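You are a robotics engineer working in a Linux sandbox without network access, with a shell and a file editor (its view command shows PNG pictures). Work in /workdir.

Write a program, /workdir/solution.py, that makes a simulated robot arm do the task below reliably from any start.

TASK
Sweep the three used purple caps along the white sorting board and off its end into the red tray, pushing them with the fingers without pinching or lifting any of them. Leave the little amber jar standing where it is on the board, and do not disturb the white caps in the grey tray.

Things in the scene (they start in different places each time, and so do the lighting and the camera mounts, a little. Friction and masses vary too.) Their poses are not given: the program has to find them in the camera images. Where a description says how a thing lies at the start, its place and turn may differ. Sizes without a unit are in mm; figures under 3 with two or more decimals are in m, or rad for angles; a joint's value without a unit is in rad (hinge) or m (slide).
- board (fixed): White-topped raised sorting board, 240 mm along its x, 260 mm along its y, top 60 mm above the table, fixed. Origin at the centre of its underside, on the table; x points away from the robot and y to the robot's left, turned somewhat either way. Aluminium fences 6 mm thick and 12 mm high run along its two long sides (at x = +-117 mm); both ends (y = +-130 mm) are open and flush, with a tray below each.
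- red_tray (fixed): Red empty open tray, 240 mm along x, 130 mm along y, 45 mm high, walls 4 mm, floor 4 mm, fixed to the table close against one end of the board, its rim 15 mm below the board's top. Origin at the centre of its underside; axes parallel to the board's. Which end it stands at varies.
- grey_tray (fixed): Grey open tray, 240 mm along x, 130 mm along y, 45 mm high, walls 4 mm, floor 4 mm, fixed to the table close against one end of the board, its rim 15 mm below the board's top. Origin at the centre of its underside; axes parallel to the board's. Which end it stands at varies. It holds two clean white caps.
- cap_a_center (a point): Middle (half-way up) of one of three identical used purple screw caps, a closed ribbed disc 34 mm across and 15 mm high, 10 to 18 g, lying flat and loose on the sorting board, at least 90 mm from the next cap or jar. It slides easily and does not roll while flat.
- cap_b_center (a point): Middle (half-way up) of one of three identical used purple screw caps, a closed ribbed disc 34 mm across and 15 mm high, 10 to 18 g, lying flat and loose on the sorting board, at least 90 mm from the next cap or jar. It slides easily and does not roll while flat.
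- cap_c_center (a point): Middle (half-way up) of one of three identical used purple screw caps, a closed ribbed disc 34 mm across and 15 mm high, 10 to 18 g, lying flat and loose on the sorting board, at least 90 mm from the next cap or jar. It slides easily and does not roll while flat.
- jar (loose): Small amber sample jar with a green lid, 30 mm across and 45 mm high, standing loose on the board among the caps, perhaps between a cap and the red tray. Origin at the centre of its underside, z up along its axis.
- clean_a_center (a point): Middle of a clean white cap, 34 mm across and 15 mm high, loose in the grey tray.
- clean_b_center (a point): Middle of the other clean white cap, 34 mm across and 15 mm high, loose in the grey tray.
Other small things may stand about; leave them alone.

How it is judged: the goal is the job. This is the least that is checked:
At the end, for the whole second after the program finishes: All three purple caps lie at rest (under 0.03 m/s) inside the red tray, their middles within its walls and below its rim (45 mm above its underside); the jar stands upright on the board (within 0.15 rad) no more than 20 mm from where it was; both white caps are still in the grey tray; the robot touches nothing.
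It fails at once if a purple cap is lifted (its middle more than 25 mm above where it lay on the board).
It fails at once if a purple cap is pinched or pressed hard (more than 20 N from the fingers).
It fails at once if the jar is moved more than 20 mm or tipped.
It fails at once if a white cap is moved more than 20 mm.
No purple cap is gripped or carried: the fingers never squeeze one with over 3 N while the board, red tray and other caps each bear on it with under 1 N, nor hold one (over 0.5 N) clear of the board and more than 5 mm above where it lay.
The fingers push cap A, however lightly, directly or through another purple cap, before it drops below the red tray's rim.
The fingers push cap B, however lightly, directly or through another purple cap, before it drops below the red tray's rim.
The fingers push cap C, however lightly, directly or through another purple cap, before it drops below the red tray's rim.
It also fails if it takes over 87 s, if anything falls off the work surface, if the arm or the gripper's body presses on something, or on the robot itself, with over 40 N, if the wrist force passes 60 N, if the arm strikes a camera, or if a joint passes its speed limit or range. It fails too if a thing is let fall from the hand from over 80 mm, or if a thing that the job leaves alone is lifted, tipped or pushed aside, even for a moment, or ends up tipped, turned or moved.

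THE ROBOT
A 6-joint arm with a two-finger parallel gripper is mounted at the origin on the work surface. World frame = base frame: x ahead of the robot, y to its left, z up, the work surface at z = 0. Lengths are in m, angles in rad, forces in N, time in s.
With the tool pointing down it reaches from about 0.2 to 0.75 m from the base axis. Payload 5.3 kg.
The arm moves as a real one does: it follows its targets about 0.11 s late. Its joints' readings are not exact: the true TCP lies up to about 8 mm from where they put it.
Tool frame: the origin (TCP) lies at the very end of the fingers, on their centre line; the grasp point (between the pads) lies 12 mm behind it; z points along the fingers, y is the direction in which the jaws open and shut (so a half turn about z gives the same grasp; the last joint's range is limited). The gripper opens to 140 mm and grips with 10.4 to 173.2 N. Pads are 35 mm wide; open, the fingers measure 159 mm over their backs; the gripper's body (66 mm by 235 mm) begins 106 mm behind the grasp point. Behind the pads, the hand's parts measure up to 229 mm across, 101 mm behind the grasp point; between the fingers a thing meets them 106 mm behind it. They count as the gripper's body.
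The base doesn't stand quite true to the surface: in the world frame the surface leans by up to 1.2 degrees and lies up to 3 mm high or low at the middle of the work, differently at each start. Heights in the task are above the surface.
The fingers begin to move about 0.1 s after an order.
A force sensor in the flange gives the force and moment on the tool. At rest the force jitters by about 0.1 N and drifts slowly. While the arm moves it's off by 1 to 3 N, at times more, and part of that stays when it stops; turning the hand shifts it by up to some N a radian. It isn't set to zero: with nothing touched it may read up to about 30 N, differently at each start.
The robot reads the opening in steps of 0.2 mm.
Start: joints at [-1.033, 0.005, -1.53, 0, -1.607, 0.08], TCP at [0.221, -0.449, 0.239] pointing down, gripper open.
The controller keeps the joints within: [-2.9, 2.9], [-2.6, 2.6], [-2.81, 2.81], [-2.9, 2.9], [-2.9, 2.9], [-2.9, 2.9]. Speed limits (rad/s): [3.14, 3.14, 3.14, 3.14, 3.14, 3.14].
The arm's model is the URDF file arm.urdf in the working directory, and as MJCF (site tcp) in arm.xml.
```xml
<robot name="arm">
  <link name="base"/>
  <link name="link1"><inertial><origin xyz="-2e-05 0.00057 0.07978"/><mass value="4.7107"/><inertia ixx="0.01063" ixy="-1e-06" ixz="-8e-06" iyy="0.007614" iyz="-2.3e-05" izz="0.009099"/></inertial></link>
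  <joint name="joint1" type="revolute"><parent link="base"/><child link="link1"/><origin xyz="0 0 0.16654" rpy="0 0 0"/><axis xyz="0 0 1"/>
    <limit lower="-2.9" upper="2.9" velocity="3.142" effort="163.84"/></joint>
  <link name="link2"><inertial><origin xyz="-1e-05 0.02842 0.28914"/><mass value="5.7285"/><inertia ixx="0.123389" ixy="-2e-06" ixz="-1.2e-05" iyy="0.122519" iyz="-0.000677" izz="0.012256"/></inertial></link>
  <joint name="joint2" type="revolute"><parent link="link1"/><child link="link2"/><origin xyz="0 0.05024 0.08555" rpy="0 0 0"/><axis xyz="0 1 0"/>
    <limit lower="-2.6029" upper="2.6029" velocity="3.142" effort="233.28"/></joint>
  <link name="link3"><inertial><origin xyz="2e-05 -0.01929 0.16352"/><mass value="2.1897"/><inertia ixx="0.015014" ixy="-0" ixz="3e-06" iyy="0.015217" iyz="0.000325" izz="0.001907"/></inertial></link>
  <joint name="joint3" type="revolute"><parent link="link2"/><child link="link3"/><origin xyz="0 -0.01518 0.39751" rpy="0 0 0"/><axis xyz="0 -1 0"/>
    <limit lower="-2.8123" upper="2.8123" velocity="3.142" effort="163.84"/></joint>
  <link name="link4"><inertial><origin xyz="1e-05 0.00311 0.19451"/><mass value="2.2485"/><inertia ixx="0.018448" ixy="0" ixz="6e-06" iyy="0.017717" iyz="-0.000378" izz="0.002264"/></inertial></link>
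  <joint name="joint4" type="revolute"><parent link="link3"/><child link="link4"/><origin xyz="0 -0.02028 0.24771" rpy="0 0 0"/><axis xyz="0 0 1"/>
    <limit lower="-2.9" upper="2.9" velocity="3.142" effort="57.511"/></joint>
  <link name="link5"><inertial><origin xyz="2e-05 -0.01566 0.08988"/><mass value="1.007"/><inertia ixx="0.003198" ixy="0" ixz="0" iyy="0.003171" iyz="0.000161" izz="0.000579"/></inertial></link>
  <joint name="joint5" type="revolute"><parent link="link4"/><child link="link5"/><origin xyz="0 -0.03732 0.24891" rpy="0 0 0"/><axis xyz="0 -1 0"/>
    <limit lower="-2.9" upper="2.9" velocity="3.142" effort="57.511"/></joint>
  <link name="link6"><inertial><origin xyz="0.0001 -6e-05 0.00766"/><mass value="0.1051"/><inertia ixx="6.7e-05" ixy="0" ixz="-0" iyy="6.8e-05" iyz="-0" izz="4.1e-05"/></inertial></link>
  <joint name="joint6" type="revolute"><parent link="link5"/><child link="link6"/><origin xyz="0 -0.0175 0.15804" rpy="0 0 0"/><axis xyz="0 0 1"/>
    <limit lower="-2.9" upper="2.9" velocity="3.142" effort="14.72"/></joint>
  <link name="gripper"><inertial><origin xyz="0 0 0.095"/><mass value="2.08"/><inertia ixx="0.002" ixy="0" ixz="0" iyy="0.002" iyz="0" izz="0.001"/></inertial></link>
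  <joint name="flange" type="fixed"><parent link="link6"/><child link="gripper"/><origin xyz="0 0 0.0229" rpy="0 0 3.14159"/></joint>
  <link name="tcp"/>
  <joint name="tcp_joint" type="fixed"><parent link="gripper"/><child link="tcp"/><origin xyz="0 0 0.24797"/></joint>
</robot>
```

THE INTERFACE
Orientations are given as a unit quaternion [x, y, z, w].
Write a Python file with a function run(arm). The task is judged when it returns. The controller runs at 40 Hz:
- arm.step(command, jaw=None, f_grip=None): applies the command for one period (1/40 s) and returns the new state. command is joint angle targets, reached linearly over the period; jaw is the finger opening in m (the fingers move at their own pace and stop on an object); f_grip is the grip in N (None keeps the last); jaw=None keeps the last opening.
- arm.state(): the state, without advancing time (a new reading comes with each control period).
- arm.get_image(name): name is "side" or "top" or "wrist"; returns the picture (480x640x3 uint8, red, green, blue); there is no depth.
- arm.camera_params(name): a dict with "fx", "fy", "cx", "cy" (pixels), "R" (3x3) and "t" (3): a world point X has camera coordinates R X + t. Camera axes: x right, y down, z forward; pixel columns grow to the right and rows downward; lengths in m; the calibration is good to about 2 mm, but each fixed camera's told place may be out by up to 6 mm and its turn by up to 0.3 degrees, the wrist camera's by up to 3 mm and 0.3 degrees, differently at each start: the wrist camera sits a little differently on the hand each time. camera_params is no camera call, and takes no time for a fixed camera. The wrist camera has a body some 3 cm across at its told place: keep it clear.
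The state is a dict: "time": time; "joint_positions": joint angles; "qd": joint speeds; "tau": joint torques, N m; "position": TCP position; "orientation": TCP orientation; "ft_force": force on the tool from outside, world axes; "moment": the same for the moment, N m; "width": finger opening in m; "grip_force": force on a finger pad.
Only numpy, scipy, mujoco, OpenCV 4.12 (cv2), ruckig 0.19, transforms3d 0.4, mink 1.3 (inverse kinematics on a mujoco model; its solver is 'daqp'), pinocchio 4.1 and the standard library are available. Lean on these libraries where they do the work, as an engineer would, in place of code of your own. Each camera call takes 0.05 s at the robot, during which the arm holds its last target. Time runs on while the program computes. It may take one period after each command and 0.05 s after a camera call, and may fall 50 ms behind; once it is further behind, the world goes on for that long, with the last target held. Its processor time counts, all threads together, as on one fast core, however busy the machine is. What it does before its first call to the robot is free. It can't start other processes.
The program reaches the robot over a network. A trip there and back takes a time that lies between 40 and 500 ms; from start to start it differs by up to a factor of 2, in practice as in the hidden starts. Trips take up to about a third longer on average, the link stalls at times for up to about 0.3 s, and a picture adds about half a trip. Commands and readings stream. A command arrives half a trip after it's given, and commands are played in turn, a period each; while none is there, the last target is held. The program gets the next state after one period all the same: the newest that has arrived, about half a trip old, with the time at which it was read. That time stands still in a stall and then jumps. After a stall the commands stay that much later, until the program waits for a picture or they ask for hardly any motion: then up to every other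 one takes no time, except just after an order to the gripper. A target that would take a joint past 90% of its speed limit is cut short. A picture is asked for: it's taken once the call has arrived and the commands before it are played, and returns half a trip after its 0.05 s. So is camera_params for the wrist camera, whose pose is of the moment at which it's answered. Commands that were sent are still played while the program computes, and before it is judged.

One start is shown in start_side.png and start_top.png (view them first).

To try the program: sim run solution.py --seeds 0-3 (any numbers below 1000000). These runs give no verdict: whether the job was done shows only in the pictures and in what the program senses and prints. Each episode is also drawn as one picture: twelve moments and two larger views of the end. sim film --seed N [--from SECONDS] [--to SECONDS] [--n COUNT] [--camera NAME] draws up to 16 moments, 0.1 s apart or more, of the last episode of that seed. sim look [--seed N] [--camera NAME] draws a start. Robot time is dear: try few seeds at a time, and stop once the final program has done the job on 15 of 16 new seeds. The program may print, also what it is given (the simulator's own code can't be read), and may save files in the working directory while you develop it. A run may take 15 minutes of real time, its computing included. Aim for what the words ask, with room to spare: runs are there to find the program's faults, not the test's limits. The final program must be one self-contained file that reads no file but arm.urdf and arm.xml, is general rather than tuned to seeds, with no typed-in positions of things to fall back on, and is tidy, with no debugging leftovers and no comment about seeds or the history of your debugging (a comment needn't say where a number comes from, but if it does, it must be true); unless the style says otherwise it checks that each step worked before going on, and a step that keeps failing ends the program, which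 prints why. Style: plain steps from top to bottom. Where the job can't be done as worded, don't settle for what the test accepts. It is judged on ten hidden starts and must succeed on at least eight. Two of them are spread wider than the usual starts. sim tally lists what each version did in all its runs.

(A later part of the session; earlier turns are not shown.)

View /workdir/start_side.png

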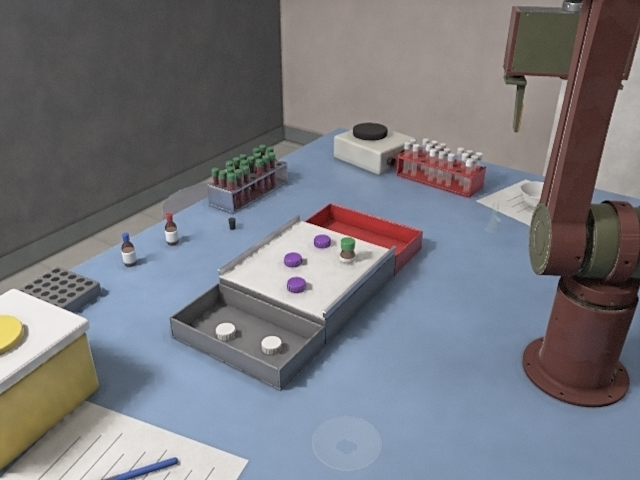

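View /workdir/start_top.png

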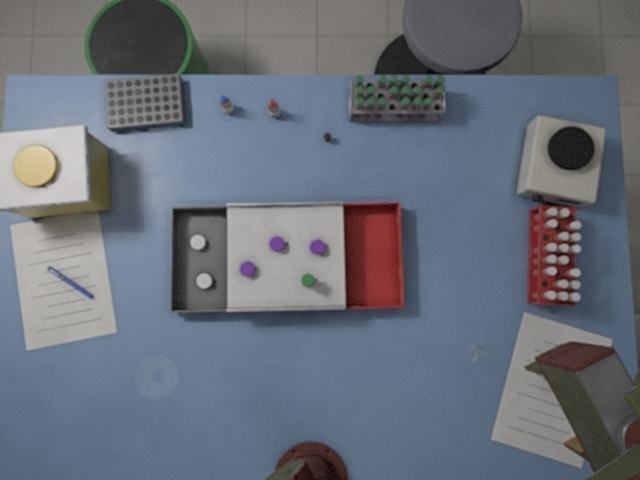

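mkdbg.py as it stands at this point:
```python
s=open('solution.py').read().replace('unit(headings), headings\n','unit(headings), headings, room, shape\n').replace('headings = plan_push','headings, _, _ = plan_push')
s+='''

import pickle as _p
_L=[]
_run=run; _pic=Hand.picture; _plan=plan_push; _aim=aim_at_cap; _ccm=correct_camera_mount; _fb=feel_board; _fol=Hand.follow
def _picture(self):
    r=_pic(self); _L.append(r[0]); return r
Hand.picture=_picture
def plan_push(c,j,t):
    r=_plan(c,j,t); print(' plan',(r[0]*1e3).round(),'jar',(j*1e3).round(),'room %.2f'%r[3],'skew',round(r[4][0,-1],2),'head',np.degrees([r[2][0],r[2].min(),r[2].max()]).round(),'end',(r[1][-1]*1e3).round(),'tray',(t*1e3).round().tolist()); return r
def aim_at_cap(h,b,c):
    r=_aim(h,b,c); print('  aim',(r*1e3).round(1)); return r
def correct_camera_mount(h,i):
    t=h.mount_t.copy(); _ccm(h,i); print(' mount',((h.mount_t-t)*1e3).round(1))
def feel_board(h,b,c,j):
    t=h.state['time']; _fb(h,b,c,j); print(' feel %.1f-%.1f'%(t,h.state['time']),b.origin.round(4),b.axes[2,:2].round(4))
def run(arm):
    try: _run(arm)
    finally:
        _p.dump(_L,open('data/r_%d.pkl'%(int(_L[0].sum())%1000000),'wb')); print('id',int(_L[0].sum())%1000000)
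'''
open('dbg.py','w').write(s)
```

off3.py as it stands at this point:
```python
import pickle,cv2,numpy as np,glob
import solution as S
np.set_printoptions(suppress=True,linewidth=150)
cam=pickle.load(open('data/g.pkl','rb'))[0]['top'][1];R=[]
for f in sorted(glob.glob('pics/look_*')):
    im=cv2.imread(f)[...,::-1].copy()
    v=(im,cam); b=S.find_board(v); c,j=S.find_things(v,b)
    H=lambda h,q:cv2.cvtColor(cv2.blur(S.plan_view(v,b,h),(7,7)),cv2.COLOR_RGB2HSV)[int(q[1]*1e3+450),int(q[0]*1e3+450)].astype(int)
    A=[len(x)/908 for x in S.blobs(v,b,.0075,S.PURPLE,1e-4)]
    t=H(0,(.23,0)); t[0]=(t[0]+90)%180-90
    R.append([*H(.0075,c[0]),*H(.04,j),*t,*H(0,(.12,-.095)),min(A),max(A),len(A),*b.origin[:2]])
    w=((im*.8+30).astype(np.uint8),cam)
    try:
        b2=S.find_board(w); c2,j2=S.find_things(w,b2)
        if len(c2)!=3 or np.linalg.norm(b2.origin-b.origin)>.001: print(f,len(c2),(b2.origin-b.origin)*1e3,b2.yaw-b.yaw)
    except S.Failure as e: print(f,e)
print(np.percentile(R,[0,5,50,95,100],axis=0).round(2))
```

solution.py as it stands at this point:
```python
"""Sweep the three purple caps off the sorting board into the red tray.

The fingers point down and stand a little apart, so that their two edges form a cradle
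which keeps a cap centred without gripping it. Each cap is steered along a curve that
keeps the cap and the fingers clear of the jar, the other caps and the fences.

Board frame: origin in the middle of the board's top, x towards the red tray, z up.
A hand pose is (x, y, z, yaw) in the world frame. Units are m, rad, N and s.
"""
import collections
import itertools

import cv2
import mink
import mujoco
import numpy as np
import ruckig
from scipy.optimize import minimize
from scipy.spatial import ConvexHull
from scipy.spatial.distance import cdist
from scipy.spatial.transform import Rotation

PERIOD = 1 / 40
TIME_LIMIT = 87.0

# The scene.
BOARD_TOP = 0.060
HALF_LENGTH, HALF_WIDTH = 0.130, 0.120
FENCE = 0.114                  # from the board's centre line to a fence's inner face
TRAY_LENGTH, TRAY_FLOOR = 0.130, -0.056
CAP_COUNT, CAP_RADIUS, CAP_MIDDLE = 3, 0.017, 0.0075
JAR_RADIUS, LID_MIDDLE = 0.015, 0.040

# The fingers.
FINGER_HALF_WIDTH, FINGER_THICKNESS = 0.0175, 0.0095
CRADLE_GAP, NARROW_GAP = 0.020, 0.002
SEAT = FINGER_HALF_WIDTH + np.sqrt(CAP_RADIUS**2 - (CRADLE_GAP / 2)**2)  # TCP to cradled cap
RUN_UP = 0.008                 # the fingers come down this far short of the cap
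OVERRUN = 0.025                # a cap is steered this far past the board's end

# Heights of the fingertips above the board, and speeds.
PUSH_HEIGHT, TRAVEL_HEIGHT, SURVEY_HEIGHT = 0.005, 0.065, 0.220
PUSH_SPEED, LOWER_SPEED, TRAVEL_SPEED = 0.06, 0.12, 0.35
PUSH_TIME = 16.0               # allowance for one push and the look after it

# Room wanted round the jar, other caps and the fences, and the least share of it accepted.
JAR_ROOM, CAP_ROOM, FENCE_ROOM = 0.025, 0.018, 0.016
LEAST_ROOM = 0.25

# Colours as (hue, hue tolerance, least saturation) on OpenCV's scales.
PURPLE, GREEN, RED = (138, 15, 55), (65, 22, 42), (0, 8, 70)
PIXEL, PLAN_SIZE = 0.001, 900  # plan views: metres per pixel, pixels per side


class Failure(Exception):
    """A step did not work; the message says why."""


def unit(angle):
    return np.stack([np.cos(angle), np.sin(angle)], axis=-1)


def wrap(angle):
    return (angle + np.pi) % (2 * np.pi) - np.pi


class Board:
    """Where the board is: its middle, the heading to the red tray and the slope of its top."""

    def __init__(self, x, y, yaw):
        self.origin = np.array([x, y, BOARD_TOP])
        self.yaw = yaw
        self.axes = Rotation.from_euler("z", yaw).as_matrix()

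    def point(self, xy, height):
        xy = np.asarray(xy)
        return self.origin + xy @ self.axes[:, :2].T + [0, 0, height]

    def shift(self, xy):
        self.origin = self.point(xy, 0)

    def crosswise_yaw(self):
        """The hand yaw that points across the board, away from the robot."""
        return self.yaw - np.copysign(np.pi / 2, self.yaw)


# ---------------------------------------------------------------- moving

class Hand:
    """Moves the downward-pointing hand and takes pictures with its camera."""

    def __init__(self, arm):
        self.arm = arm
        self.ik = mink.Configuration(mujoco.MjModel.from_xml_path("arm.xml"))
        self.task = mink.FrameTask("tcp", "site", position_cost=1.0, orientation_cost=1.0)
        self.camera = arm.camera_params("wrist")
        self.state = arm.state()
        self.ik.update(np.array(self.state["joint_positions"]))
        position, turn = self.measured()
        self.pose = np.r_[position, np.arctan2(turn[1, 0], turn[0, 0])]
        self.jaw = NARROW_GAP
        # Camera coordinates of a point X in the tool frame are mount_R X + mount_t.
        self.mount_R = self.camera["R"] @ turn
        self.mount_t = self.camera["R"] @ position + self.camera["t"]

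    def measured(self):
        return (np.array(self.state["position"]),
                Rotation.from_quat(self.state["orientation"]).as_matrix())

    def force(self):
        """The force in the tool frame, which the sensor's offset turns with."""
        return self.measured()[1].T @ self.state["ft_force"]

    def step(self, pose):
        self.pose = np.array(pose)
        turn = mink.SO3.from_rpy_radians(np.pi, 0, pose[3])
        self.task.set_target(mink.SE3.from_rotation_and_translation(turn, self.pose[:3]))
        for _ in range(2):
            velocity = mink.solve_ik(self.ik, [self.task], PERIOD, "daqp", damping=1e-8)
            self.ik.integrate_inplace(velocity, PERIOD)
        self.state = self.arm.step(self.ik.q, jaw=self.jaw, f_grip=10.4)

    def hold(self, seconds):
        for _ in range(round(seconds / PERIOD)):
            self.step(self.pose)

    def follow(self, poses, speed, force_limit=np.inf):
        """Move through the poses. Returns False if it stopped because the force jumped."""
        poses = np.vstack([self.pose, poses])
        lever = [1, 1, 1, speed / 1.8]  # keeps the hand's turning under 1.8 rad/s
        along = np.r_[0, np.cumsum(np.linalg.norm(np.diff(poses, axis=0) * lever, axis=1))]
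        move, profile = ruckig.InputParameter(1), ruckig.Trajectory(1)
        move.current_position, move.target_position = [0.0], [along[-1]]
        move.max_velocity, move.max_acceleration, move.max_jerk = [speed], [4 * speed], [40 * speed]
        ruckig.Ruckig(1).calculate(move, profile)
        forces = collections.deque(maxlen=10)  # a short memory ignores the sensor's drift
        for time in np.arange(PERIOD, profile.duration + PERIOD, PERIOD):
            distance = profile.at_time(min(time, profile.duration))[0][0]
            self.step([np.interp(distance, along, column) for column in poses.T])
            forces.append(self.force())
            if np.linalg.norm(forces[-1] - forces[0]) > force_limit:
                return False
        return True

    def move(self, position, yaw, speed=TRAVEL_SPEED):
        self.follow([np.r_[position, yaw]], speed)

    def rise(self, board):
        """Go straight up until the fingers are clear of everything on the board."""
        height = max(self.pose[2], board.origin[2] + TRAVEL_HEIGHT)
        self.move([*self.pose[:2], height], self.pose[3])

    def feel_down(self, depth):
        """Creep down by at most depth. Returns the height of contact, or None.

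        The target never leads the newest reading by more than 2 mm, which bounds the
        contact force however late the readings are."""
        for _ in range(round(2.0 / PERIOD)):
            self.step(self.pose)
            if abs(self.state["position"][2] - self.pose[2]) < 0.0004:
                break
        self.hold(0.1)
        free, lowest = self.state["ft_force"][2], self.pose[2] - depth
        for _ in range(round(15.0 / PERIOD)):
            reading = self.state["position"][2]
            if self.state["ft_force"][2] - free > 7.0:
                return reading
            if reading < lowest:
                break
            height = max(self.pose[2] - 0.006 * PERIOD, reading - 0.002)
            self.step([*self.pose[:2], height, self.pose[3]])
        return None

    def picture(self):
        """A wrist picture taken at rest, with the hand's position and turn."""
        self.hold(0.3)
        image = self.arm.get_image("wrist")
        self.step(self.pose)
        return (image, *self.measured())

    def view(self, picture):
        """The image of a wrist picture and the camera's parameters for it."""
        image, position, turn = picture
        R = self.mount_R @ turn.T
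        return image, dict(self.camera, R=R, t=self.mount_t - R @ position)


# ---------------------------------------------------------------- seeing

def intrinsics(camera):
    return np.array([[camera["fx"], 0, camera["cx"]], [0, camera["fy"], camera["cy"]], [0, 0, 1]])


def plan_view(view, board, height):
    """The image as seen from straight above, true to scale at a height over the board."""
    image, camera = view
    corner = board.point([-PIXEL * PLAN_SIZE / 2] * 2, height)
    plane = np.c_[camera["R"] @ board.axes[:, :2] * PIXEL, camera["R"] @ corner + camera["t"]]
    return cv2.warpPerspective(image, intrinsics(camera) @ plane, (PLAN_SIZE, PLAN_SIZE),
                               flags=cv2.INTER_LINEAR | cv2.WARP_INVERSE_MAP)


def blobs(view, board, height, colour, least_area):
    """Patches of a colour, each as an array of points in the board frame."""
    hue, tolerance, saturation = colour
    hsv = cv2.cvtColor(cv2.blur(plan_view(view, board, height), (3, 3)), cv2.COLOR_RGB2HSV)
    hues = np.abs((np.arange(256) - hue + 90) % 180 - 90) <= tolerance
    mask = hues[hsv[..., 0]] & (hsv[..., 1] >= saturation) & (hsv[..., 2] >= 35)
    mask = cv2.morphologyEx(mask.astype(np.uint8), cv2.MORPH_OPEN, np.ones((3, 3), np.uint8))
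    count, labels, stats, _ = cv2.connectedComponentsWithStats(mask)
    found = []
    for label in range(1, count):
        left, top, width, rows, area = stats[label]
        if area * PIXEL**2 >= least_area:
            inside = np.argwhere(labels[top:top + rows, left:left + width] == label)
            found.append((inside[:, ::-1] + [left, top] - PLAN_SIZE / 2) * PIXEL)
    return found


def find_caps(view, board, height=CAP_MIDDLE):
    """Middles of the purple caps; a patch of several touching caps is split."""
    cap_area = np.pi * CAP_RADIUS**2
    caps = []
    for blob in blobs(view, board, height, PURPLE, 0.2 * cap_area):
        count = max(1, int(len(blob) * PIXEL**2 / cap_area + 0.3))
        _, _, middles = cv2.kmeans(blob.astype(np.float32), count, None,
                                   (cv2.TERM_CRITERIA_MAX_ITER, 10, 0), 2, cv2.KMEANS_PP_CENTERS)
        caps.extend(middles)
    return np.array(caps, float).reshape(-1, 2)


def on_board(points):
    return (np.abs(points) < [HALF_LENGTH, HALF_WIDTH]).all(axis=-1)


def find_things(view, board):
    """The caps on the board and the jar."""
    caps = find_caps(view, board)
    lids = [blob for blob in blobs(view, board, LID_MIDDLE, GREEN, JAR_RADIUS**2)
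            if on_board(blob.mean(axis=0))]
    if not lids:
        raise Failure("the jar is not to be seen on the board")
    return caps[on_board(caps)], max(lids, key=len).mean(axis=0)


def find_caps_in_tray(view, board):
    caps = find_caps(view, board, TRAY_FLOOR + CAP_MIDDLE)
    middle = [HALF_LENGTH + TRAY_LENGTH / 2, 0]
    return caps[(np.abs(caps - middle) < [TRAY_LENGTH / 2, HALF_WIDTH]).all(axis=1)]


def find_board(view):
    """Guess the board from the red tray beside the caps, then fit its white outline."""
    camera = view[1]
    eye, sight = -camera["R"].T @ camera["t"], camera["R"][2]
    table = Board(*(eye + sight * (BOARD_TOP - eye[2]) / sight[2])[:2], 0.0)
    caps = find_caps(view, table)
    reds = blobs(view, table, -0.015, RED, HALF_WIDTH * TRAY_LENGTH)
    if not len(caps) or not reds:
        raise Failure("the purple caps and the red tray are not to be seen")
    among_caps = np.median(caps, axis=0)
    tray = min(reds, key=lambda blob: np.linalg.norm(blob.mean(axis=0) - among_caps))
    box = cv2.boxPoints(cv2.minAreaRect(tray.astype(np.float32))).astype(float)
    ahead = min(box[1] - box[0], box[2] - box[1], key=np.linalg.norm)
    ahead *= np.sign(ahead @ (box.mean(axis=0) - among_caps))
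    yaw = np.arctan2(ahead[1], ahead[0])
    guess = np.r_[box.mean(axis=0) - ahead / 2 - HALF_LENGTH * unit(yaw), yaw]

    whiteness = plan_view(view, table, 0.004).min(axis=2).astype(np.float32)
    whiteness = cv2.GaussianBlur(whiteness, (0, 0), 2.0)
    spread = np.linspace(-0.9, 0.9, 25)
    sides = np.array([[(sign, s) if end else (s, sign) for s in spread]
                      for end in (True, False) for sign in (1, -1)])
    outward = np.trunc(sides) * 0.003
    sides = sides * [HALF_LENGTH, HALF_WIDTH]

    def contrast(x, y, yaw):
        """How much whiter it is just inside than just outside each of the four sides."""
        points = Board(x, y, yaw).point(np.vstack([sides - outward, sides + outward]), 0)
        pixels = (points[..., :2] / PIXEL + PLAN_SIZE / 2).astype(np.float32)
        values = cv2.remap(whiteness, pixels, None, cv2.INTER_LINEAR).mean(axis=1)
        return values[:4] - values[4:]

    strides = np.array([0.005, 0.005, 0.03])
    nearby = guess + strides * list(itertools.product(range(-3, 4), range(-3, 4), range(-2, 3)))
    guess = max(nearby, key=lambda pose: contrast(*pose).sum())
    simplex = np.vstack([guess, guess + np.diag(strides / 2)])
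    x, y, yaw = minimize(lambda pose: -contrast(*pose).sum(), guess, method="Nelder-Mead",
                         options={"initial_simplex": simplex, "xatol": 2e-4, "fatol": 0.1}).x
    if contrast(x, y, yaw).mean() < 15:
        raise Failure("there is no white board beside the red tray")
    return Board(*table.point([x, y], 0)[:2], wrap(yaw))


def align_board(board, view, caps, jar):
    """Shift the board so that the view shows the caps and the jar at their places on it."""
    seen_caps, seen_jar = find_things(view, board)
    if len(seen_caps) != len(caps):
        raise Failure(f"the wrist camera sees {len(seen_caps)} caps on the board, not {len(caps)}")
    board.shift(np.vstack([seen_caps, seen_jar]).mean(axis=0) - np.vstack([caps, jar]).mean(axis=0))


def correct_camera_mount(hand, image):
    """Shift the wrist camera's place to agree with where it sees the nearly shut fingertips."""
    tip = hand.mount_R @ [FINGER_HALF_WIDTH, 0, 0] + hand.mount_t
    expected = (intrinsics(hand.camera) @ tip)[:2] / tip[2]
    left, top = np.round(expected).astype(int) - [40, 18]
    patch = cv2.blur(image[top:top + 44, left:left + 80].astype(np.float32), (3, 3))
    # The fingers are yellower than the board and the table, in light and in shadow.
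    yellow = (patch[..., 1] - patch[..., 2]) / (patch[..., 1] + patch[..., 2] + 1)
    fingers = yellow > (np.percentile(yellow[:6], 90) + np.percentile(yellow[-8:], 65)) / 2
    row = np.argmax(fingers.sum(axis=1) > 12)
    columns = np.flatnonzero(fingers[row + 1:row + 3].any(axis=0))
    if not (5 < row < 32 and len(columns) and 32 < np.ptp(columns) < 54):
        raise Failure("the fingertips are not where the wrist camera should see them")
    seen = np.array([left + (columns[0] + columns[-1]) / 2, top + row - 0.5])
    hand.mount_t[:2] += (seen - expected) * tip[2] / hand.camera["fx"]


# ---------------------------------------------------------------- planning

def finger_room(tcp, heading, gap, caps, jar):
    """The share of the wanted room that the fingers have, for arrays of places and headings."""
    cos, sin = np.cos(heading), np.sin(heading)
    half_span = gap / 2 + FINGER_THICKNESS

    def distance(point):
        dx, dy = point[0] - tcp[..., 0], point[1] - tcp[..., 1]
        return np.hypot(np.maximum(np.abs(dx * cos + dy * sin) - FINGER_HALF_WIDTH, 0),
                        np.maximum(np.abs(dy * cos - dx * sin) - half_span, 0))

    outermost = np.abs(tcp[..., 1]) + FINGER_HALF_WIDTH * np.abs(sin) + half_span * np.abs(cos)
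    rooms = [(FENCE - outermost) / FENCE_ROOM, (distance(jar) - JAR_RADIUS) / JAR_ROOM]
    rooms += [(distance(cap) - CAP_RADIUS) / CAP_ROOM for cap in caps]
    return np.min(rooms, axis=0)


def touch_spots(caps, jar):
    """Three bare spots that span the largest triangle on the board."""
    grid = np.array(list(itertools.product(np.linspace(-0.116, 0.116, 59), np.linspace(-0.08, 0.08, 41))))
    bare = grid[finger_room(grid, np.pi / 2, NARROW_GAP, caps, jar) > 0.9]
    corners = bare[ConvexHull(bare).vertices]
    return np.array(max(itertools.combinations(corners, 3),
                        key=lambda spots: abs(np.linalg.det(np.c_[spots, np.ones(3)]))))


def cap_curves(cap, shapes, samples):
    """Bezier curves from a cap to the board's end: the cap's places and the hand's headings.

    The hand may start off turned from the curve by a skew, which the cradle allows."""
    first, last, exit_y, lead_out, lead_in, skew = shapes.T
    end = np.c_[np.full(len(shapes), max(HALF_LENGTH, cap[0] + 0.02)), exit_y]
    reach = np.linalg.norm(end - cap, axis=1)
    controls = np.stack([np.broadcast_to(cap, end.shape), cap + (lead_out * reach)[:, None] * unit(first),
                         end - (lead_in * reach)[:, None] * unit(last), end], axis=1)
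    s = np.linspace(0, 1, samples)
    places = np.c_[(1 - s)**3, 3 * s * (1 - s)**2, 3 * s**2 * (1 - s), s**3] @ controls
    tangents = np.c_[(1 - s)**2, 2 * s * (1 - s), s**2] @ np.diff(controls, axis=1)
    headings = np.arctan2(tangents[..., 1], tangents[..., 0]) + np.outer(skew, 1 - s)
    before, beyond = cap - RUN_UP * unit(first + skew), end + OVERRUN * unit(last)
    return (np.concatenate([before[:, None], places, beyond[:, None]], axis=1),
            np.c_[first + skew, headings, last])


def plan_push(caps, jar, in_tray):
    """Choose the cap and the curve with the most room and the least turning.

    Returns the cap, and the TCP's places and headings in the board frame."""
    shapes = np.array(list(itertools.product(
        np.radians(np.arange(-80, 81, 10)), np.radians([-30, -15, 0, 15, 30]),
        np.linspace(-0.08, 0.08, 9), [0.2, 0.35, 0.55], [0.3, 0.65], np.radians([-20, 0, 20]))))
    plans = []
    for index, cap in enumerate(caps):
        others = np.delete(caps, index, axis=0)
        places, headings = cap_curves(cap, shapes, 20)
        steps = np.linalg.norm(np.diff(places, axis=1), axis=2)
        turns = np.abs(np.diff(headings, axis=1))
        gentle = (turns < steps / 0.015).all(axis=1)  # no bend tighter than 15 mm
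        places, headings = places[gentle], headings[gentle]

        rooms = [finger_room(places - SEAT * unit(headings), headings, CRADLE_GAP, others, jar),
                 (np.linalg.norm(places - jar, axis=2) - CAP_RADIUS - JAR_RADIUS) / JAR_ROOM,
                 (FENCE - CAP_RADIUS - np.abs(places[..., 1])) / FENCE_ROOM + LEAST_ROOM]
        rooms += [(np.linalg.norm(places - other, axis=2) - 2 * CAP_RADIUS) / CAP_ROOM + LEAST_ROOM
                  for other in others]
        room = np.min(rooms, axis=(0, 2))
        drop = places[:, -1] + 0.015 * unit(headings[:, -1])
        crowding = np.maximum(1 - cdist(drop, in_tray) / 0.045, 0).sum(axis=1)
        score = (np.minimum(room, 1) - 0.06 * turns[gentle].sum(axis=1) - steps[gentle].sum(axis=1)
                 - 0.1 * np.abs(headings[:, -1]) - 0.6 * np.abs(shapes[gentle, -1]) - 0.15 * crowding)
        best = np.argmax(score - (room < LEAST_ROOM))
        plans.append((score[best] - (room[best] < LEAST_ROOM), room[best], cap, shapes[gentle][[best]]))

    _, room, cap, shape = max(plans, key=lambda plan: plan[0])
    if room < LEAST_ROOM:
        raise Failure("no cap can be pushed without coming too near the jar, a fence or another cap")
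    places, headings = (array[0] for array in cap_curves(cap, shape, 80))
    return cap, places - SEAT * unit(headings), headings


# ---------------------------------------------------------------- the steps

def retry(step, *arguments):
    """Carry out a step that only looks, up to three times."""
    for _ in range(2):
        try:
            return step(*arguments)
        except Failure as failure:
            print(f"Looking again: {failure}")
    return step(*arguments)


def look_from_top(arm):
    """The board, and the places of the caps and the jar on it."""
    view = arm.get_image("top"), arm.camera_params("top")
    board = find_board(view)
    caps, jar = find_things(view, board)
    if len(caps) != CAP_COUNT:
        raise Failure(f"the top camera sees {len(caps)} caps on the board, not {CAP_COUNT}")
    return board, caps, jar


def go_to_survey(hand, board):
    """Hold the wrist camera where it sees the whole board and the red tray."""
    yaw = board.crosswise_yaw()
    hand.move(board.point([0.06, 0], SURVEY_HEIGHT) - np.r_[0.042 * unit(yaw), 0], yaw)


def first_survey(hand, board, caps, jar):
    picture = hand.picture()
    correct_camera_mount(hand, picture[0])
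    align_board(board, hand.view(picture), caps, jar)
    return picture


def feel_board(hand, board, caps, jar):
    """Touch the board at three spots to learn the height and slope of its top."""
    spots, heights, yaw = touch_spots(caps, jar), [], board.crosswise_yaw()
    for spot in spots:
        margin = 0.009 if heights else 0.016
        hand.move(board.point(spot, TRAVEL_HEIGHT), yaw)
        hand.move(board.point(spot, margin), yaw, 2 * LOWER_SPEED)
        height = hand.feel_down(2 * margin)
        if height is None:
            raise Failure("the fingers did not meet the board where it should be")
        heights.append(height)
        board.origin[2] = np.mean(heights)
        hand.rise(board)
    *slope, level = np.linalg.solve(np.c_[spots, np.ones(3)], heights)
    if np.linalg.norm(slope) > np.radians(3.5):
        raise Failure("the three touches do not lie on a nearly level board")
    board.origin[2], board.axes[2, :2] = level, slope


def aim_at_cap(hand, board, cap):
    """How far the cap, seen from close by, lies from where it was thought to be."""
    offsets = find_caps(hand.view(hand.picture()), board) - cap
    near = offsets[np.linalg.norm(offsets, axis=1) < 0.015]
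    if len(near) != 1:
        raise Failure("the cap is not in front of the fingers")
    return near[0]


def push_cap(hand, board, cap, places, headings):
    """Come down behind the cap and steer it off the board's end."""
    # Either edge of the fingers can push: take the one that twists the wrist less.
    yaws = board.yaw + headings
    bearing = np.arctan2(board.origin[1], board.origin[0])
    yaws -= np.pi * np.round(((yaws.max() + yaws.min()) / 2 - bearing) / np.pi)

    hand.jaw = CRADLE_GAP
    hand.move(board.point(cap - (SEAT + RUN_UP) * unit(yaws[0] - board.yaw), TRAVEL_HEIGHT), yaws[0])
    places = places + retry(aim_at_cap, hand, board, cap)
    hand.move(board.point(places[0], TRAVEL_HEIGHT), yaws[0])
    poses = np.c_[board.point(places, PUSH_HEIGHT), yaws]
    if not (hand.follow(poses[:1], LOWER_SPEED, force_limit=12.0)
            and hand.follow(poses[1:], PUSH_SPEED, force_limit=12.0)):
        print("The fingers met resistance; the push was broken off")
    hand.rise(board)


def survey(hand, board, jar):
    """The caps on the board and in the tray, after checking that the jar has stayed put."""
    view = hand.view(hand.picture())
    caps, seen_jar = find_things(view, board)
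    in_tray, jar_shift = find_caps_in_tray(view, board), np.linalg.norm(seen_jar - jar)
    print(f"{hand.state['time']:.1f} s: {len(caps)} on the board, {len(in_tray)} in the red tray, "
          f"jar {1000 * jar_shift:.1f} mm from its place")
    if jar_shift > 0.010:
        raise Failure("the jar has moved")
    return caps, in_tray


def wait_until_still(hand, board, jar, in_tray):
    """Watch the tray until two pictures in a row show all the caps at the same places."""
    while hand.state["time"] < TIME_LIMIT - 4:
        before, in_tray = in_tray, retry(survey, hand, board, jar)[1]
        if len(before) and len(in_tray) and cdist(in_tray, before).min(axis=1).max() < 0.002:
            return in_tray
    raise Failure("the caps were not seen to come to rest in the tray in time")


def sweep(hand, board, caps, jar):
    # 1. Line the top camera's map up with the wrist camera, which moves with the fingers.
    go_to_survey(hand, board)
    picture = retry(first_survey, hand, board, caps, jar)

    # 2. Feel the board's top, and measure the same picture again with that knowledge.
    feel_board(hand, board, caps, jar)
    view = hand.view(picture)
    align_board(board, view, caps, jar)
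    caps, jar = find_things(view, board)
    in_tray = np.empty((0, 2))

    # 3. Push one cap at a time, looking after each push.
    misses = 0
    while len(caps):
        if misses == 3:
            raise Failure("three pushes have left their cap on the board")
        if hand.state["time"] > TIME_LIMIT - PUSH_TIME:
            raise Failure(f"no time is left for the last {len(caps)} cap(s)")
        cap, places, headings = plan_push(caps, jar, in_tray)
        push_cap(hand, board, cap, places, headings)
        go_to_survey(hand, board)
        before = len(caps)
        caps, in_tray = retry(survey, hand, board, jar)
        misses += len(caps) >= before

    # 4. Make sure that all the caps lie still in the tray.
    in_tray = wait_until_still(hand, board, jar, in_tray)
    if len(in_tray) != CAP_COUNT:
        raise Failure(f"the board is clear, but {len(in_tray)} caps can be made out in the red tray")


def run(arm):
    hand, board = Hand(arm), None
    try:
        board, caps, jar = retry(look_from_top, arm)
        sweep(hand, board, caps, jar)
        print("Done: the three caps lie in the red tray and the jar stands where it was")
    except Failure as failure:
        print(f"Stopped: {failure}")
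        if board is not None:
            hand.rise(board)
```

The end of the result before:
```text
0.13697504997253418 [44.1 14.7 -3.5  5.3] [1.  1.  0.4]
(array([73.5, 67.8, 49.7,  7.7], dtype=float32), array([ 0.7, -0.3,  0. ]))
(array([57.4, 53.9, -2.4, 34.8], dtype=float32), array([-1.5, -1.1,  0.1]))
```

```bash
cd /workdir; python3 - <<'E'
s=open('solution.py').read()
a='''    whiteness = plan_view(view, table, 0.004).min(axis=2).astype(np.float32)
    whiteness = cv2.GaussianBlur(whiteness, (0, 0), 2.0)
'''
assert a in s
s=s.replace(a,'''    # High on the board, lower in its shadows, lowest on the blue table.
    red, green, blue = cv2.split(plan_view(view, table, 0.006).astype(np.float32))
    whiteness = cv2.GaussianBlur(2.5 * np.minimum(red, green) - 1.5 * blue, (0, 0), 2.0)
''')
open('solution.py','w').write(s)
import pickle,cv2,numpy as np,glob,time
src=s.replace("    if contrast(x, y, yaw).mean()","    LOG.append((contrast(x,y,yaw),(np.r_[x,y,yaw]-nearby[len(nearby)//2])/strides))\n    if contrast(x, y, yaw).mean()")
G={'LOG':[]}; exec(src,G); np.set_printoptions(suppress=True,precision=1)
cam=pickle.load(open('data/g.pkl','rb'))[0]['top'][1]
for f in sorted(glob.glob('pics/look_*')): G['find_board']((cv2.imread(f)[...,::-1].copy(),cam))
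L=G['LOG']; print(np.min([l[0] for l in L],0),np.abs([l[1] for l in L]).max(0))
E
python3 off3.py | head -3; sim run solution.py --seeds 100-103
```

```text
[43.3  9.6 23.9 34.1] [0.9 1.  0.4]
[[137.    89.   140.    62.    74.   115.    -3.   112.    82.     3.     6.   155.     0.81   0.92   3.     0.47  -0.13]
 [137.   110.9  143.95  63.    81.7  117.9   -2.05 120.9   91.85   8.     8.95 156.     0.89   0.96   3.     0.49  -0.1 ]
 [138.   129.5  158.5   64.   101.5  131.     0.   157.   124.5   17.5   17.   174.     0.98   1.02   3.     0.56  -0.01]
seed 100: ran (51.83 s, 0.58 s of it while the program computed)
  peaks (forces smoothed over 0.04 s; joint_speed as a share of its limit): {'wrist_N': 20.84, 'joint_speed': 0.59}
  printed:
    27.8 s: 2 on the board, 1 in the red tray, jar 2.1 mm from its place
    38.2 s: 1 on the board, 2 in the red tray, jar 2.1 mm from its place
    48.7 s: 0 on the board, 3 in the red tray, jar 1.9 mm from its place
    49.5 s: 0 on the board, 3 in the red tray, jar 0.2 mm from its place
    50.3 s: 0 on the board, 3 in the red tray, jar 0.2 mm from its place
    Done: the three caps lie in the red tray and the jar stands where it was
seed 101: ran (56.43 s, 0.66 s of it while the program computed)
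  peaks (forces smoothed over 0.04 s; joint_speed as a share of its limit): {'wrist_N': 23.55, 'joint_speed': 0.54}
  printed:
    32.9 s: 2 on the board, 1 in the red tray, jar 1.5 mm from its place
    43.3 s: 1 on the board, 2 in the red tray, jar 1.5 mm from its place
    53.7 s: 0 on the board, 3 in the red tray, jar 0.9 mm from its place
    54.7 s: 0 on the board, 3 in the red tray, jar 0.4 mm from its place
    Done: the three caps lie in the red tray and the jar stands where it was
seed 102: ran (54.38 s, 0.58 s of it while the program computed)
  peaks (forces smoothed over 0.04 s; joint_speed as a share of its limit): {'wrist_N': 20.93, 'joint_speed': 0.58}
  printed:
    31.7 s: 2 on the board, 1 in the red tray, jar 0.8 mm from its place
    41.8 s: 1 on the board, 2 in the red tray, jar 1.7 mm from its place
    51.7 s: 0 on the board, 3 in the red tray, jar 1.3 mm from its place
    52.6 s: 0 on the board, 3 in the red tray, jar 0.3 mm from its place
    Done: the three caps lie in the red tray and the jar stands where it was
seed 103: ran (52.98 s, 0.75 s of it while the program computed)
  peaks (forces smoothed over 0.04 s; joint_speed as a share of its limit): {'wrist_N': 23.51, 'joint_speed': 0.55}
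  printed:
    29.9 s: 2 on the board, 1 in the red tray, jar 1.0 mm from its place
    40.4 s: 1 on the board, 2 in the red tray, jar 1.4 mm from its place
    50.6 s: 0 on the board, 3 in the red tray, jar 1.4 mm from its place
    51.4 s: 0 on the board, 3 in the red tray, jar 0.2 mm from its place
    Done: the three caps lie in the red tray and the jar stands where it was
seed 100 drawn, picture: /workdir/pics/film_16_100.png
seed 101 drawn, picture: /workdir/pics/film_16_101.png
seed 102 drawn, picture: /workdir/pics/film_16_102.png
seed 103 drawn, picture: /workdir/pics/film_16_103.png
4 run
```

```bash
cd /workdir; sed -i 's/self.hold(0.3)/self.hold(0.6)/; s/"""The force in the tool frame, which the sensor.s offset turns with."""/"""The force in the tool frame, since the sensor'"'"'s offset turns with the hand."""/' solution.py; sed -n '/^def plan_push/,$p' solution.py; awk 'length>110' solution.py; sim run solution.py --seeds 200-203
```

```text
def plan_push(caps, jar, in_tray):
    """Choose the cap and the curve with the most room and the least turning.

    Returns the cap, and the TCP's places and headings in the board frame."""
    shapes = np.array(list(itertools.product(
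        np.radians(np.arange(-80, 81, 10)), np.radians([-30, -15, 0, 15, 30]),
        np.linspace(-0.08, 0.08, 9), [0.2, 0.35, 0.55], [0.3, 0.65], np.radians([-20, 0, 20]))))
    plans = []
    for index, cap in enumerate(caps):
        others = np.delete(caps, index, axis=0)
        places, headings = cap_curves(cap, shapes, 20)
        steps = np.linalg.norm(np.diff(places, axis=1), axis=2)
        turns = np.abs(np.diff(headings, axis=1))
        gentle = (turns < steps / 0.015).all(axis=1)  # no bend tighter than 15 mm
        places, headings = places[gentle], headings[gentle]

        rooms = [finger_room(places - SEAT * unit(headings), headings, CRADLE_GAP, others, jar),
                 (np.linalg.norm(places - jar, axis=2) - CAP_RADIUS - JAR_RADIUS) / JAR_ROOM,
                 (FENCE - CAP_RADIUS - np.abs(places[..., 1])) / FENCE_ROOM + LEAST_ROOM]
        rooms += [(np.linalg.norm(places - other, axis=2) - 2 * CAP_RADIUS) / CAP_ROOM + LEAST_ROOM
                  for other in others]
        room = np.min(rooms, axis=(0, 2))
        drop = places[:, -1] + 0.015 * unit(headings[:, -1])
        crowding = np.maximum(1 - cdist(drop, in_tray) / 0.045, 0).sum(axis=1)
        score = (np.minimum(room, 1) - 0.06 * turns[gentle].sum(axis=1) - steps[gentle].sum(axis=1)
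                 - 0.1 * np.abs(headings[:, -1]) - 0.6 * np.abs(shapes[gentle, -1]) - 0.15 * crowding)
        best = np.argmax(score - (room < LEAST_ROOM))
        plans.append((score[best] - (room[best] < LEAST_ROOM), room[best], cap, shapes[gentle][[best]]))

    _, room, cap, shape = max(plans, key=lambda plan: plan[0])
    if room < LEAST_ROOM:
        raise Failure("no cap can be pushed without coming too near the jar, a fence or another cap")
    places, headings = (array[0] for array in cap_curves(cap, shape, 80))
    return cap, places - SEAT * unit(headings), headings


# ---------------------------------------------------------------- the steps

def retry(step, *arguments):
    """Carry out a step that only looks, up to three times."""
    for _ in range(2):
        try:
            return step(*arguments)
        except Failure as failure:
            print(f"Looking again: {failure}")
    return step(*arguments)


def look_from_top(arm):
    """The board, and the places of the caps and the jar on it."""
    view = arm.get_image("top"), arm.camera_params("top")
    board = find_board(view)
    caps, jar = find_things(view, board)
    if len(caps) != CAP_COUNT:
        raise Failure(f"the top camera sees {len(caps)} caps on the board, not {CAP_COUNT}")
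    return board, caps, jar


def go_to_survey(hand, board):
    """Hold the wrist camera where it sees the whole board and the red tray."""
    yaw = board.crosswise_yaw()
    hand.move(board.point([0.06, 0], SURVEY_HEIGHT) - np.r_[0.042 * unit(yaw), 0], yaw)


def first_survey(hand, board, caps, jar):
    picture = hand.picture()
    correct_camera_mount(hand, picture[0])
    align_board(board, hand.view(picture), caps, jar)
    return picture


def feel_board(hand, board, caps, jar):
    """Touch the board at three spots to learn the height and slope of its top."""
    spots, heights, yaw = touch_spots(caps, jar), [], board.crosswise_yaw()
    for spot in spots:
        margin = 0.009 if heights else 0.016
        hand.move(board.point(spot, TRAVEL_HEIGHT), yaw)
        hand.move(board.point(spot, margin), yaw, 2 * LOWER_SPEED)
        height = hand.feel_down(2 * margin)
        if height is None:
            raise Failure("the fingers did not meet the board where it should be")
        heights.append(height)
        board.origin[2] = np.mean(heights)
        hand.rise(board)
    *slope, level = np.linalg.solve(np.c_[spots, np.ones(3)], heights)
    if np.linalg.norm(slope) > np.radians(3.5):
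        raise Failure("the three touches do not lie on a nearly level board")
    board.origin[2], board.axes[2, :2] = level, slope


def aim_at_cap(hand, board, cap):
    """How far the cap, seen from close by, lies from where it was thought to be."""
    offsets = find_caps(hand.view(hand.picture()), board) - cap
    near = offsets[np.linalg.norm(offsets, axis=1) < 0.015]
    if len(near) != 1:
        raise Failure("the cap is not in front of the fingers")
    return near[0]


def push_cap(hand, board, cap, places, headings):
    """Come down behind the cap and steer it off the board's end."""
    # Either edge of the fingers can push: take the one that twists the wrist less.
    yaws = board.yaw + headings
    bearing = np.arctan2(board.origin[1], board.origin[0])
    yaws -= np.pi * np.round(((yaws.max() + yaws.min()) / 2 - bearing) / np.pi)

    hand.jaw = CRADLE_GAP
    hand.move(board.point(cap - (SEAT + RUN_UP) * unit(yaws[0] - board.yaw), TRAVEL_HEIGHT), yaws[0])
    places = places + retry(aim_at_cap, hand, board, cap)
    hand.move(board.point(places[0], TRAVEL_HEIGHT), yaws[0])
    poses = np.c_[board.point(places, PUSH_HEIGHT), yaws]
    if not (hand.follow(poses[:1], LOWER_SPEED, force_limit=12.0)
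            and hand.follow(poses[1:], PUSH_SPEED, force_limit=12.0)):
        print("The fingers met resistance; the push was broken off")
    hand.rise(board)


def survey(hand, board, jar):
    """The caps on the board and in the tray, after checking that the jar has stayed put."""
    view = hand.view(hand.picture())
    caps, seen_jar = find_things(view, board)
    in_tray, jar_shift = find_caps_in_tray(view, board), np.linalg.norm(seen_jar - jar)
    print(f"{hand.state['time']:.1f} s: {len(caps)} on the board, {len(in_tray)} in the red tray, "
          f"jar {1000 * jar_shift:.1f} mm from its place")
    if jar_shift > 0.010:
        raise Failure("the jar has moved")
    return caps, in_tray


def wait_until_still(hand, board, jar, in_tray):
    """Watch the tray until two pictures in a row show all the caps at the same places."""
    while hand.state["time"] < TIME_LIMIT - 4:
        before, in_tray = in_tray, retry(survey, hand, board, jar)[1]
        if len(before) and len(in_tray) and cdist(in_tray, before).min(axis=1).max() < 0.002:
            return in_tray
    raise Failure("the caps were not seen to come to rest in the tray in time")


def sweep(hand, board, caps, jar):
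    # 1. Line the top camera's map up with the wrist camera, which moves with the fingers.
    go_to_survey(hand, board)
    picture = retry(first_survey, hand, board, caps, jar)

    # 2. Feel the board's top, and measure the same picture again with that knowledge.
    feel_board(hand, board, caps, jar)
    view = hand.view(picture)
    align_board(board, view, caps, jar)
    caps, jar = find_things(view, board)
    in_tray = np.empty((0, 2))

    # 3. Push one cap at a time, looking after each push.
    misses = 0
    while len(caps):
        if misses == 3:
            raise Failure("three pushes have left their cap on the board")
        if hand.state["time"] > TIME_LIMIT - PUSH_TIME:
            raise Failure(f"no time is left for the last {len(caps)} cap(s)")
        cap, places, headings = plan_push(caps, jar, in_tray)
        push_cap(hand, board, cap, places, headings)
        go_to_survey(hand, board)
        before = len(caps)
        caps, in_tray = retry(survey, hand, board, jar)
        misses += len(caps) >= before

    # 4. Make sure that all the caps lie still in the tray.
    in_tray = wait_until_still(hand, board, jar, in_tray)
    if len(in_tray) != CAP_COUNT:
        raise Failure(f"the board is clear, but {len(in_tray)} caps can be made out in the red tray")


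def run(arm):
    hand, board = Hand(arm), None
    try:
        board, caps, jar = retry(look_from_top, arm)
        sweep(hand, board, caps, jar)
        print("Done: the three caps lie in the red tray and the jar stands where it was")
    except Failure as failure:
        print(f"Stopped: {failure}")
        if board is not None:
            hand.rise(board)
seed 200: ran (65.08 s, 0.64 s of it while the program computed)
  peaks (forces smoothed over 0.04 s; joint_speed as a share of its limit): {'wrist_N': 21.51, 'joint_speed': 0.54}
  printed:
    The fingers met resistance; the push was broken off
    31.4 s: 3 on the board, 0 in the red tray, jar 0.3 mm from its place
    40.9 s: 2 on the board, 1 in the red tray, jar 1.0 mm from its place
    51.7 s: 1 on the board, 2 in the red tray, jar 0.2 mm from its place
    62.0 s: 0 on the board, 3 in the red tray, jar 0.7 mm from its place
    63.3 s: 0 on the board, 3 in the red tray, jar 0.2 mm from its place
    Done: the three caps lie in the red tray and the jar stands where it was
seed 201: ran (57.12 s, 0.5 s of it while the program computed)
  peaks (forces smoothed over 0.04 s; joint_speed as a share of its limit): {'wrist_N': 22.24, 'joint_speed': 0.59}
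  printed:
    31.9 s: 2 on the board, 1 in the red tray, jar 0.7 mm from its place
    43.1 s: 1 on the board, 2 in the red tray, jar 0.4 mm from its place
    54.2 s: 0 on the board, 2 in the red tray, jar 0.6 mm from its place
    55.5 s: 0 on the board, 2 in the red tray, jar 0.3 mm from its place
    Stopped: the board is clear, but 2 caps can be made out in the red tray
seed 202: ran (53.79 s, 0.55 s of it while the program computed)
  peaks (forces smoothed over 0.04 s; joint_speed as a share of its limit): {'wrist_N': 23.49, 'joint_speed': 0.53}
  printed:
    31.9 s: 2 on the board, 1 in the red tray, jar 0.9 mm from its place
    40.8 s: 1 on the board, 2 in the red tray, jar 0.5 mm from its place
    50.9 s: 0 on the board, 3 in the red tray, jar 0.6 mm from its place
    52.1 s: 0 on the board, 3 in the red tray, jar 0.7 mm from its place
    Done: the three caps lie in the red tray and the jar stands where it was
seed 203: ran (53.09 s, 0.6 s of it while the program computed)
  peaks (forces smoothed over 0.04 s; joint_speed as a share of its limit): {'wrist_N': 19.78, 'joint_speed': 0.57}
  printed:
    31.3 s: 2 on the board, 1 in the red tray, jar 0.5 mm from its place
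    39.9 s: 1 on the board, 2 in the red tray, jar 0.5 mm from its place
    50.4 s: 0 on the board, 3 in the red tray, jar 0.7 mm from its place
    51.5 s: 0 on the board, 3 in the red tray, jar 0.5 mm from its place
    Done: the three caps lie in the red tray and the jar stands where it was
seed 200 drawn, picture: /workdir/pics/film_20_200.png
seed 201 drawn, picture: /workdir/pics/film_20_201.png
seed 202 drawn, picture: /workdir/pics/film_20_202.png
seed 203 drawn, picture: /workdir/pics/film_20_203.png
4 run
```

```bash
cd /workdir; sim film --seed 200 --from 25.5 --to 30 --n 16 --camera wrist; cp $(ls -t pics/part_* | head -1) a.png
```

View /workdir/a.png

View /workdir/pics/film_20_201.png

```text
picture: /workdir/pics/part_3_200.png
```

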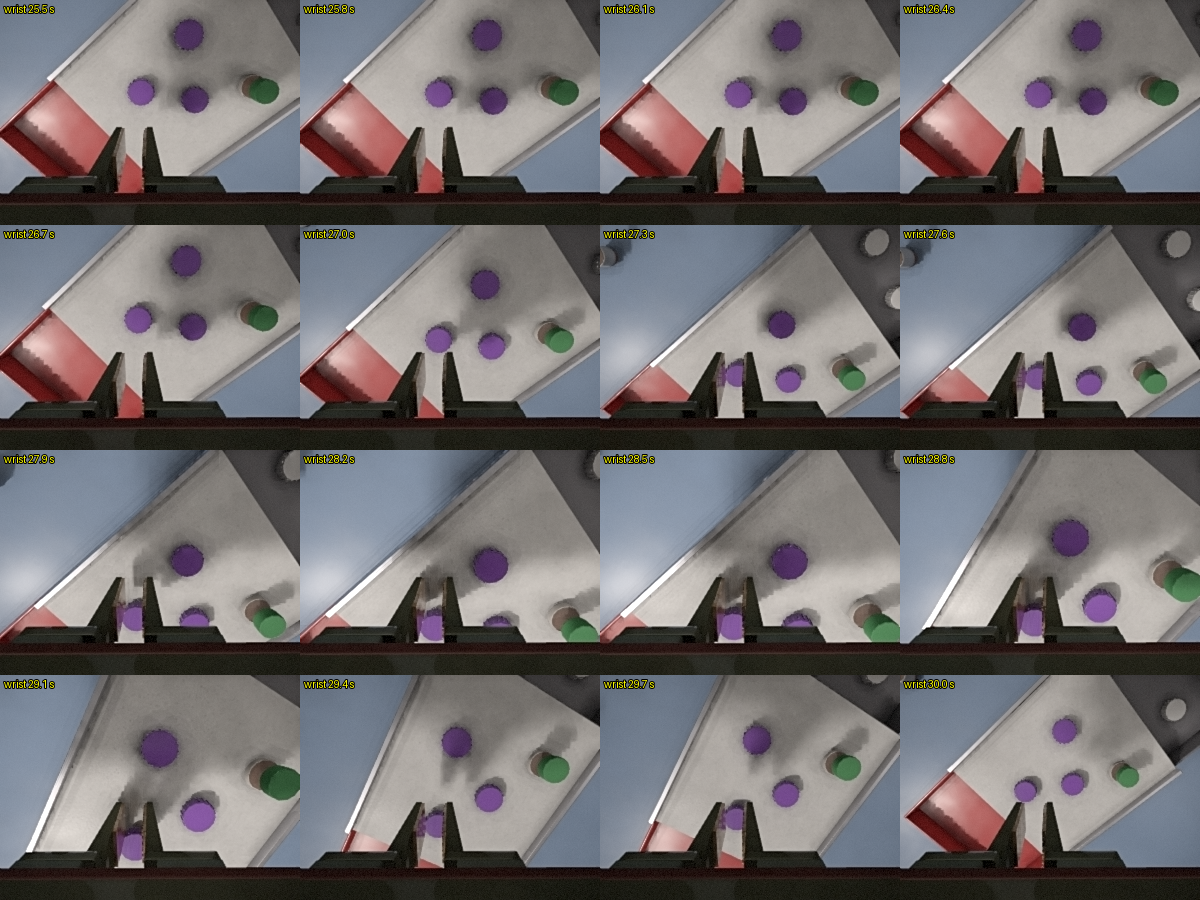

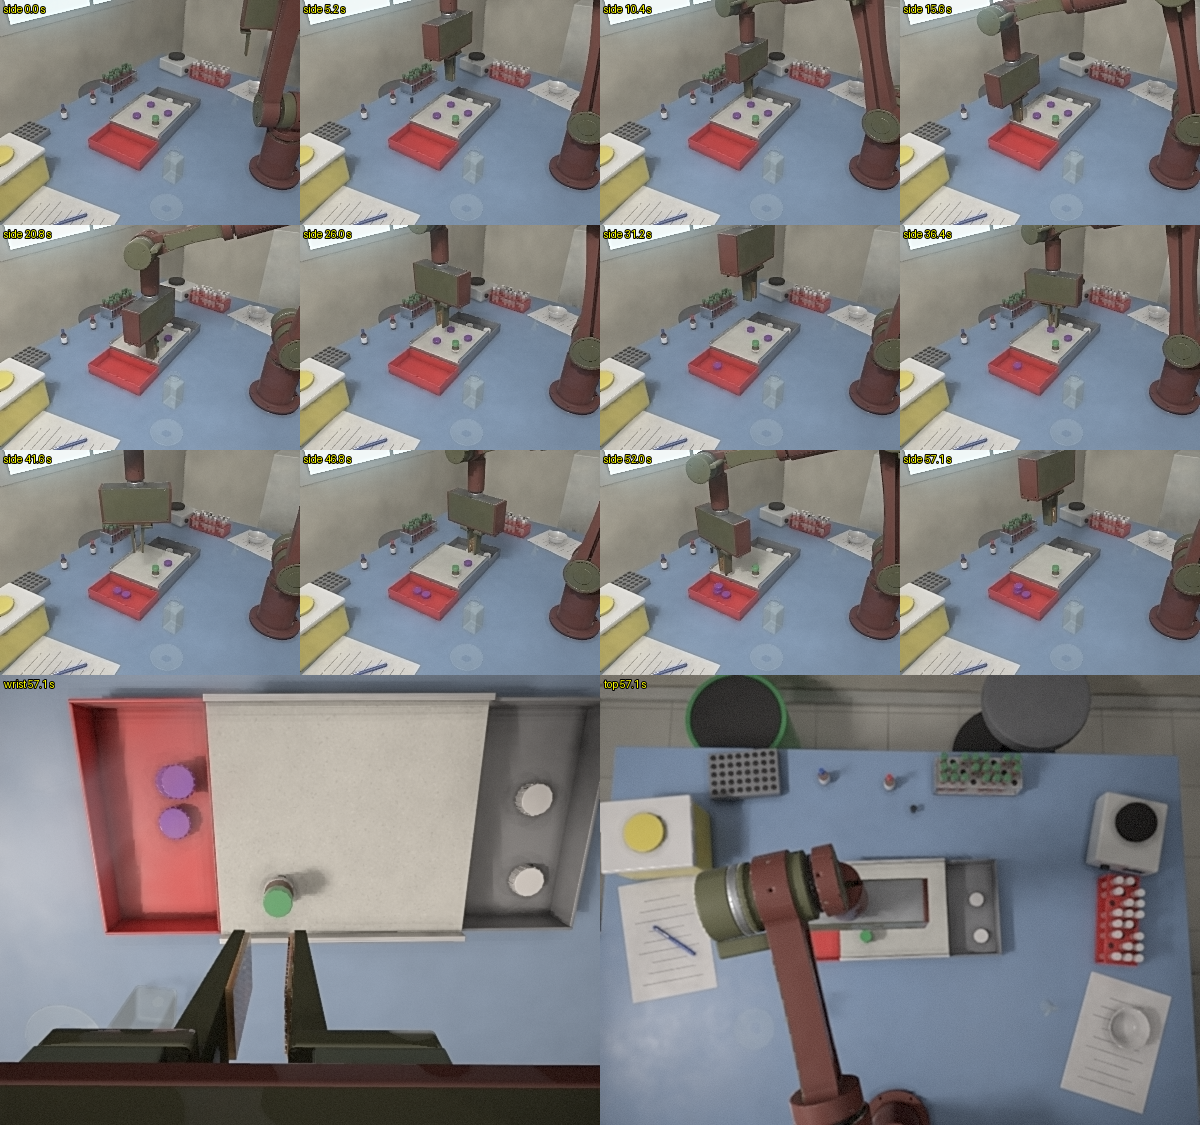

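```bash
cd /workdir; python3 - <<'E'
s=open('solution.py').read()
def rep(a,b):
    global s
    assert s.count(a)==1,a
    s=s.replace(a,b)
rep("0.005, 0.065, 0.220","0.005, 0.065, 0.260")
rep("0.042 * unit(yaw)","0.060 * unit(yaw)")
rep("where it sees the whole board and the red tray.","where the whole board and the red tray show beyond the fingertips.")
rep("    yellow = (patch[..., 1] - patch[..., 2]) / (patch[..., 1] + patch[..., 2] + 1)\n","    warm, blue = patch[..., :2].min(axis=2), patch[..., 2]\n    yellow = (warm - blue) / (warm + blue + 1)\n")
rep("0.15 * crowding","0.4 * crowding")
rep('''f"the board is clear, but {len(in_tray)} caps can be made out in the red tray")''','''f"the board is clear, but {len(in_tray)} caps can be made out in the red tray "
                      "(one may lie on top of another)")''')
open('solution.py','w').write(s)
s=open('mkdbg.py').read()
rep("def run(arm):","""_st=Hand.step; _F=[]
def _step(self,p):
    _st(self,p); _F.append([self.state['time'],*self.force(),*self.state['moment'],self.state['joint_positions'][5],self.state['position'][2]])
Hand.step=_step
def _follow(self,p,s,force_limit=np.inf):
    n=len(_F); r=_fol(self,p,s,force_limit)
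    if force_limit<99:
        F=np.array(_F[n:])[:,1:4]; print('   maxjump %.1f'%np.linalg.norm(F[9:]-F[:-9],axis=1).max() if len(F)>9 else '')
    if not r:
        self.hold(.6); np.set_printoptions(suppress=True,precision=3,linewidth=150); print(np.array(_F[-50:])[::2])
    return r
Hand.follow=_follow
def run(arm):""")
open('mkdbg.py','w').write(s)
E
python3 mkdbg.py; sim run dbg.py --seeds 200-201
```

```text
seed 200: ran (58.28 s, 0.29 s of it while the program computed)
  peaks (forces smoothed over 0.04 s; joint_speed as a share of its limit): {'wrist_N': 22.12, 'joint_speed': 0.51}
  printed:
     mount [-0.8  1.1  0. ]
     feel 4.6-24.3 [0.6495 0.0009 0.0674] [ 0.0005 -0.0199]
     plan [ 53. -30.] jar [-60.  55.] room 1.25 skew 0.0 head [50.  0. 50.] end [124.   0.] tray []
      aim [-2.7  1.4]
       maxjump 6.4
       maxjump 7.2
    33.8 s: 2 on the board, 1 in the red tray, jar 0.4 mm from its place
     plan [-36. -47.] jar [-60.  55.] room 1.73 skew 0.0 head [0. 0. 3.] end [124. -40.] tray [[149.0, -0.0]]
      aim [-1.9  2.7]
       maxjump 2.2
       maxjump 2.9
    44.8 s: 1 on the board, 2 in the red tray, jar 0.8 mm from its place
     plan [ 5. 22.] jar [-60.  55.] room 1.01 skew 0.0 head [30.  0. 30.] end [124.  60.] tray [[179.0, -43.0], [148.0, -0.0]]
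      aim [-1.3  2.1]
       maxjump 6.8
       maxjump 3.0
    55.1 s: 0 on the board, 3 in the red tray, jar 0.8 mm from its place
    56.5 s: 0 on the board, 3 in the red tray, jar 0.4 mm from its place
    Done: the three caps lie in the red tray and the jar stands where it was
    id 803875
seed 201: ran (57.25 s, 0.47 s of it while the program computed)
  peaks (forces smoothed over 0.04 s; joint_speed as a share of its limit): {'wrist_N': 21.51, 'joint_speed': 0.59}
  printed:
     mount [-0.1  2.1  0. ]
     feel 4.2-22.9 [0.527  0.0161 0.0613] [ 0.0116 -0.0105]
     plan [ 54. -32.] jar [65. 66.] room 1.85 skew 0.0 head [-10. -10.   0.] end [124. -40.] tray []
      aim [0.2 1. ]
       maxjump 3.1
       maxjump 2.5
    31.9 s: 2 on the board, 1 in the red tray, jar 0.7 mm from its place
     plan [-55. -33.] jar [65. 66.] room 1.35 skew 0.0 head [10.  0. 13.] end [124.   0.] tray [[177.0, -44.0]]
      aim [-1.3  2.9]
       maxjump 5.5
       maxjump 2.8
    43.4 s: 1 on the board, 2 in the red tray, jar 0.3 mm from its place
     plan [-34.  67.] jar [65. 66.] room 1.12 skew 0.35 head [-10. -33. -10.] end [125. -57.] tray [[177.0, -43.0], [173.0, 1.0]]
      aim [-0.6  1.4]
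       maxjump 2.0
       maxjump 3.3
    54.4 s: 0 on the board, 3 in the red tray, jar 0.7 mm from its place
    55.6 s: 0 on the board, 3 in the red tray, jar 0.2 mm from its place
    Done: the three caps lie in the red tray and the jar stands where it was
    id 264867
seed 200 drawn, picture: /workdir/pics/film_22_200.png
seed 201 drawn, picture: /workdir/pics/film_22_201.png
2 run
```

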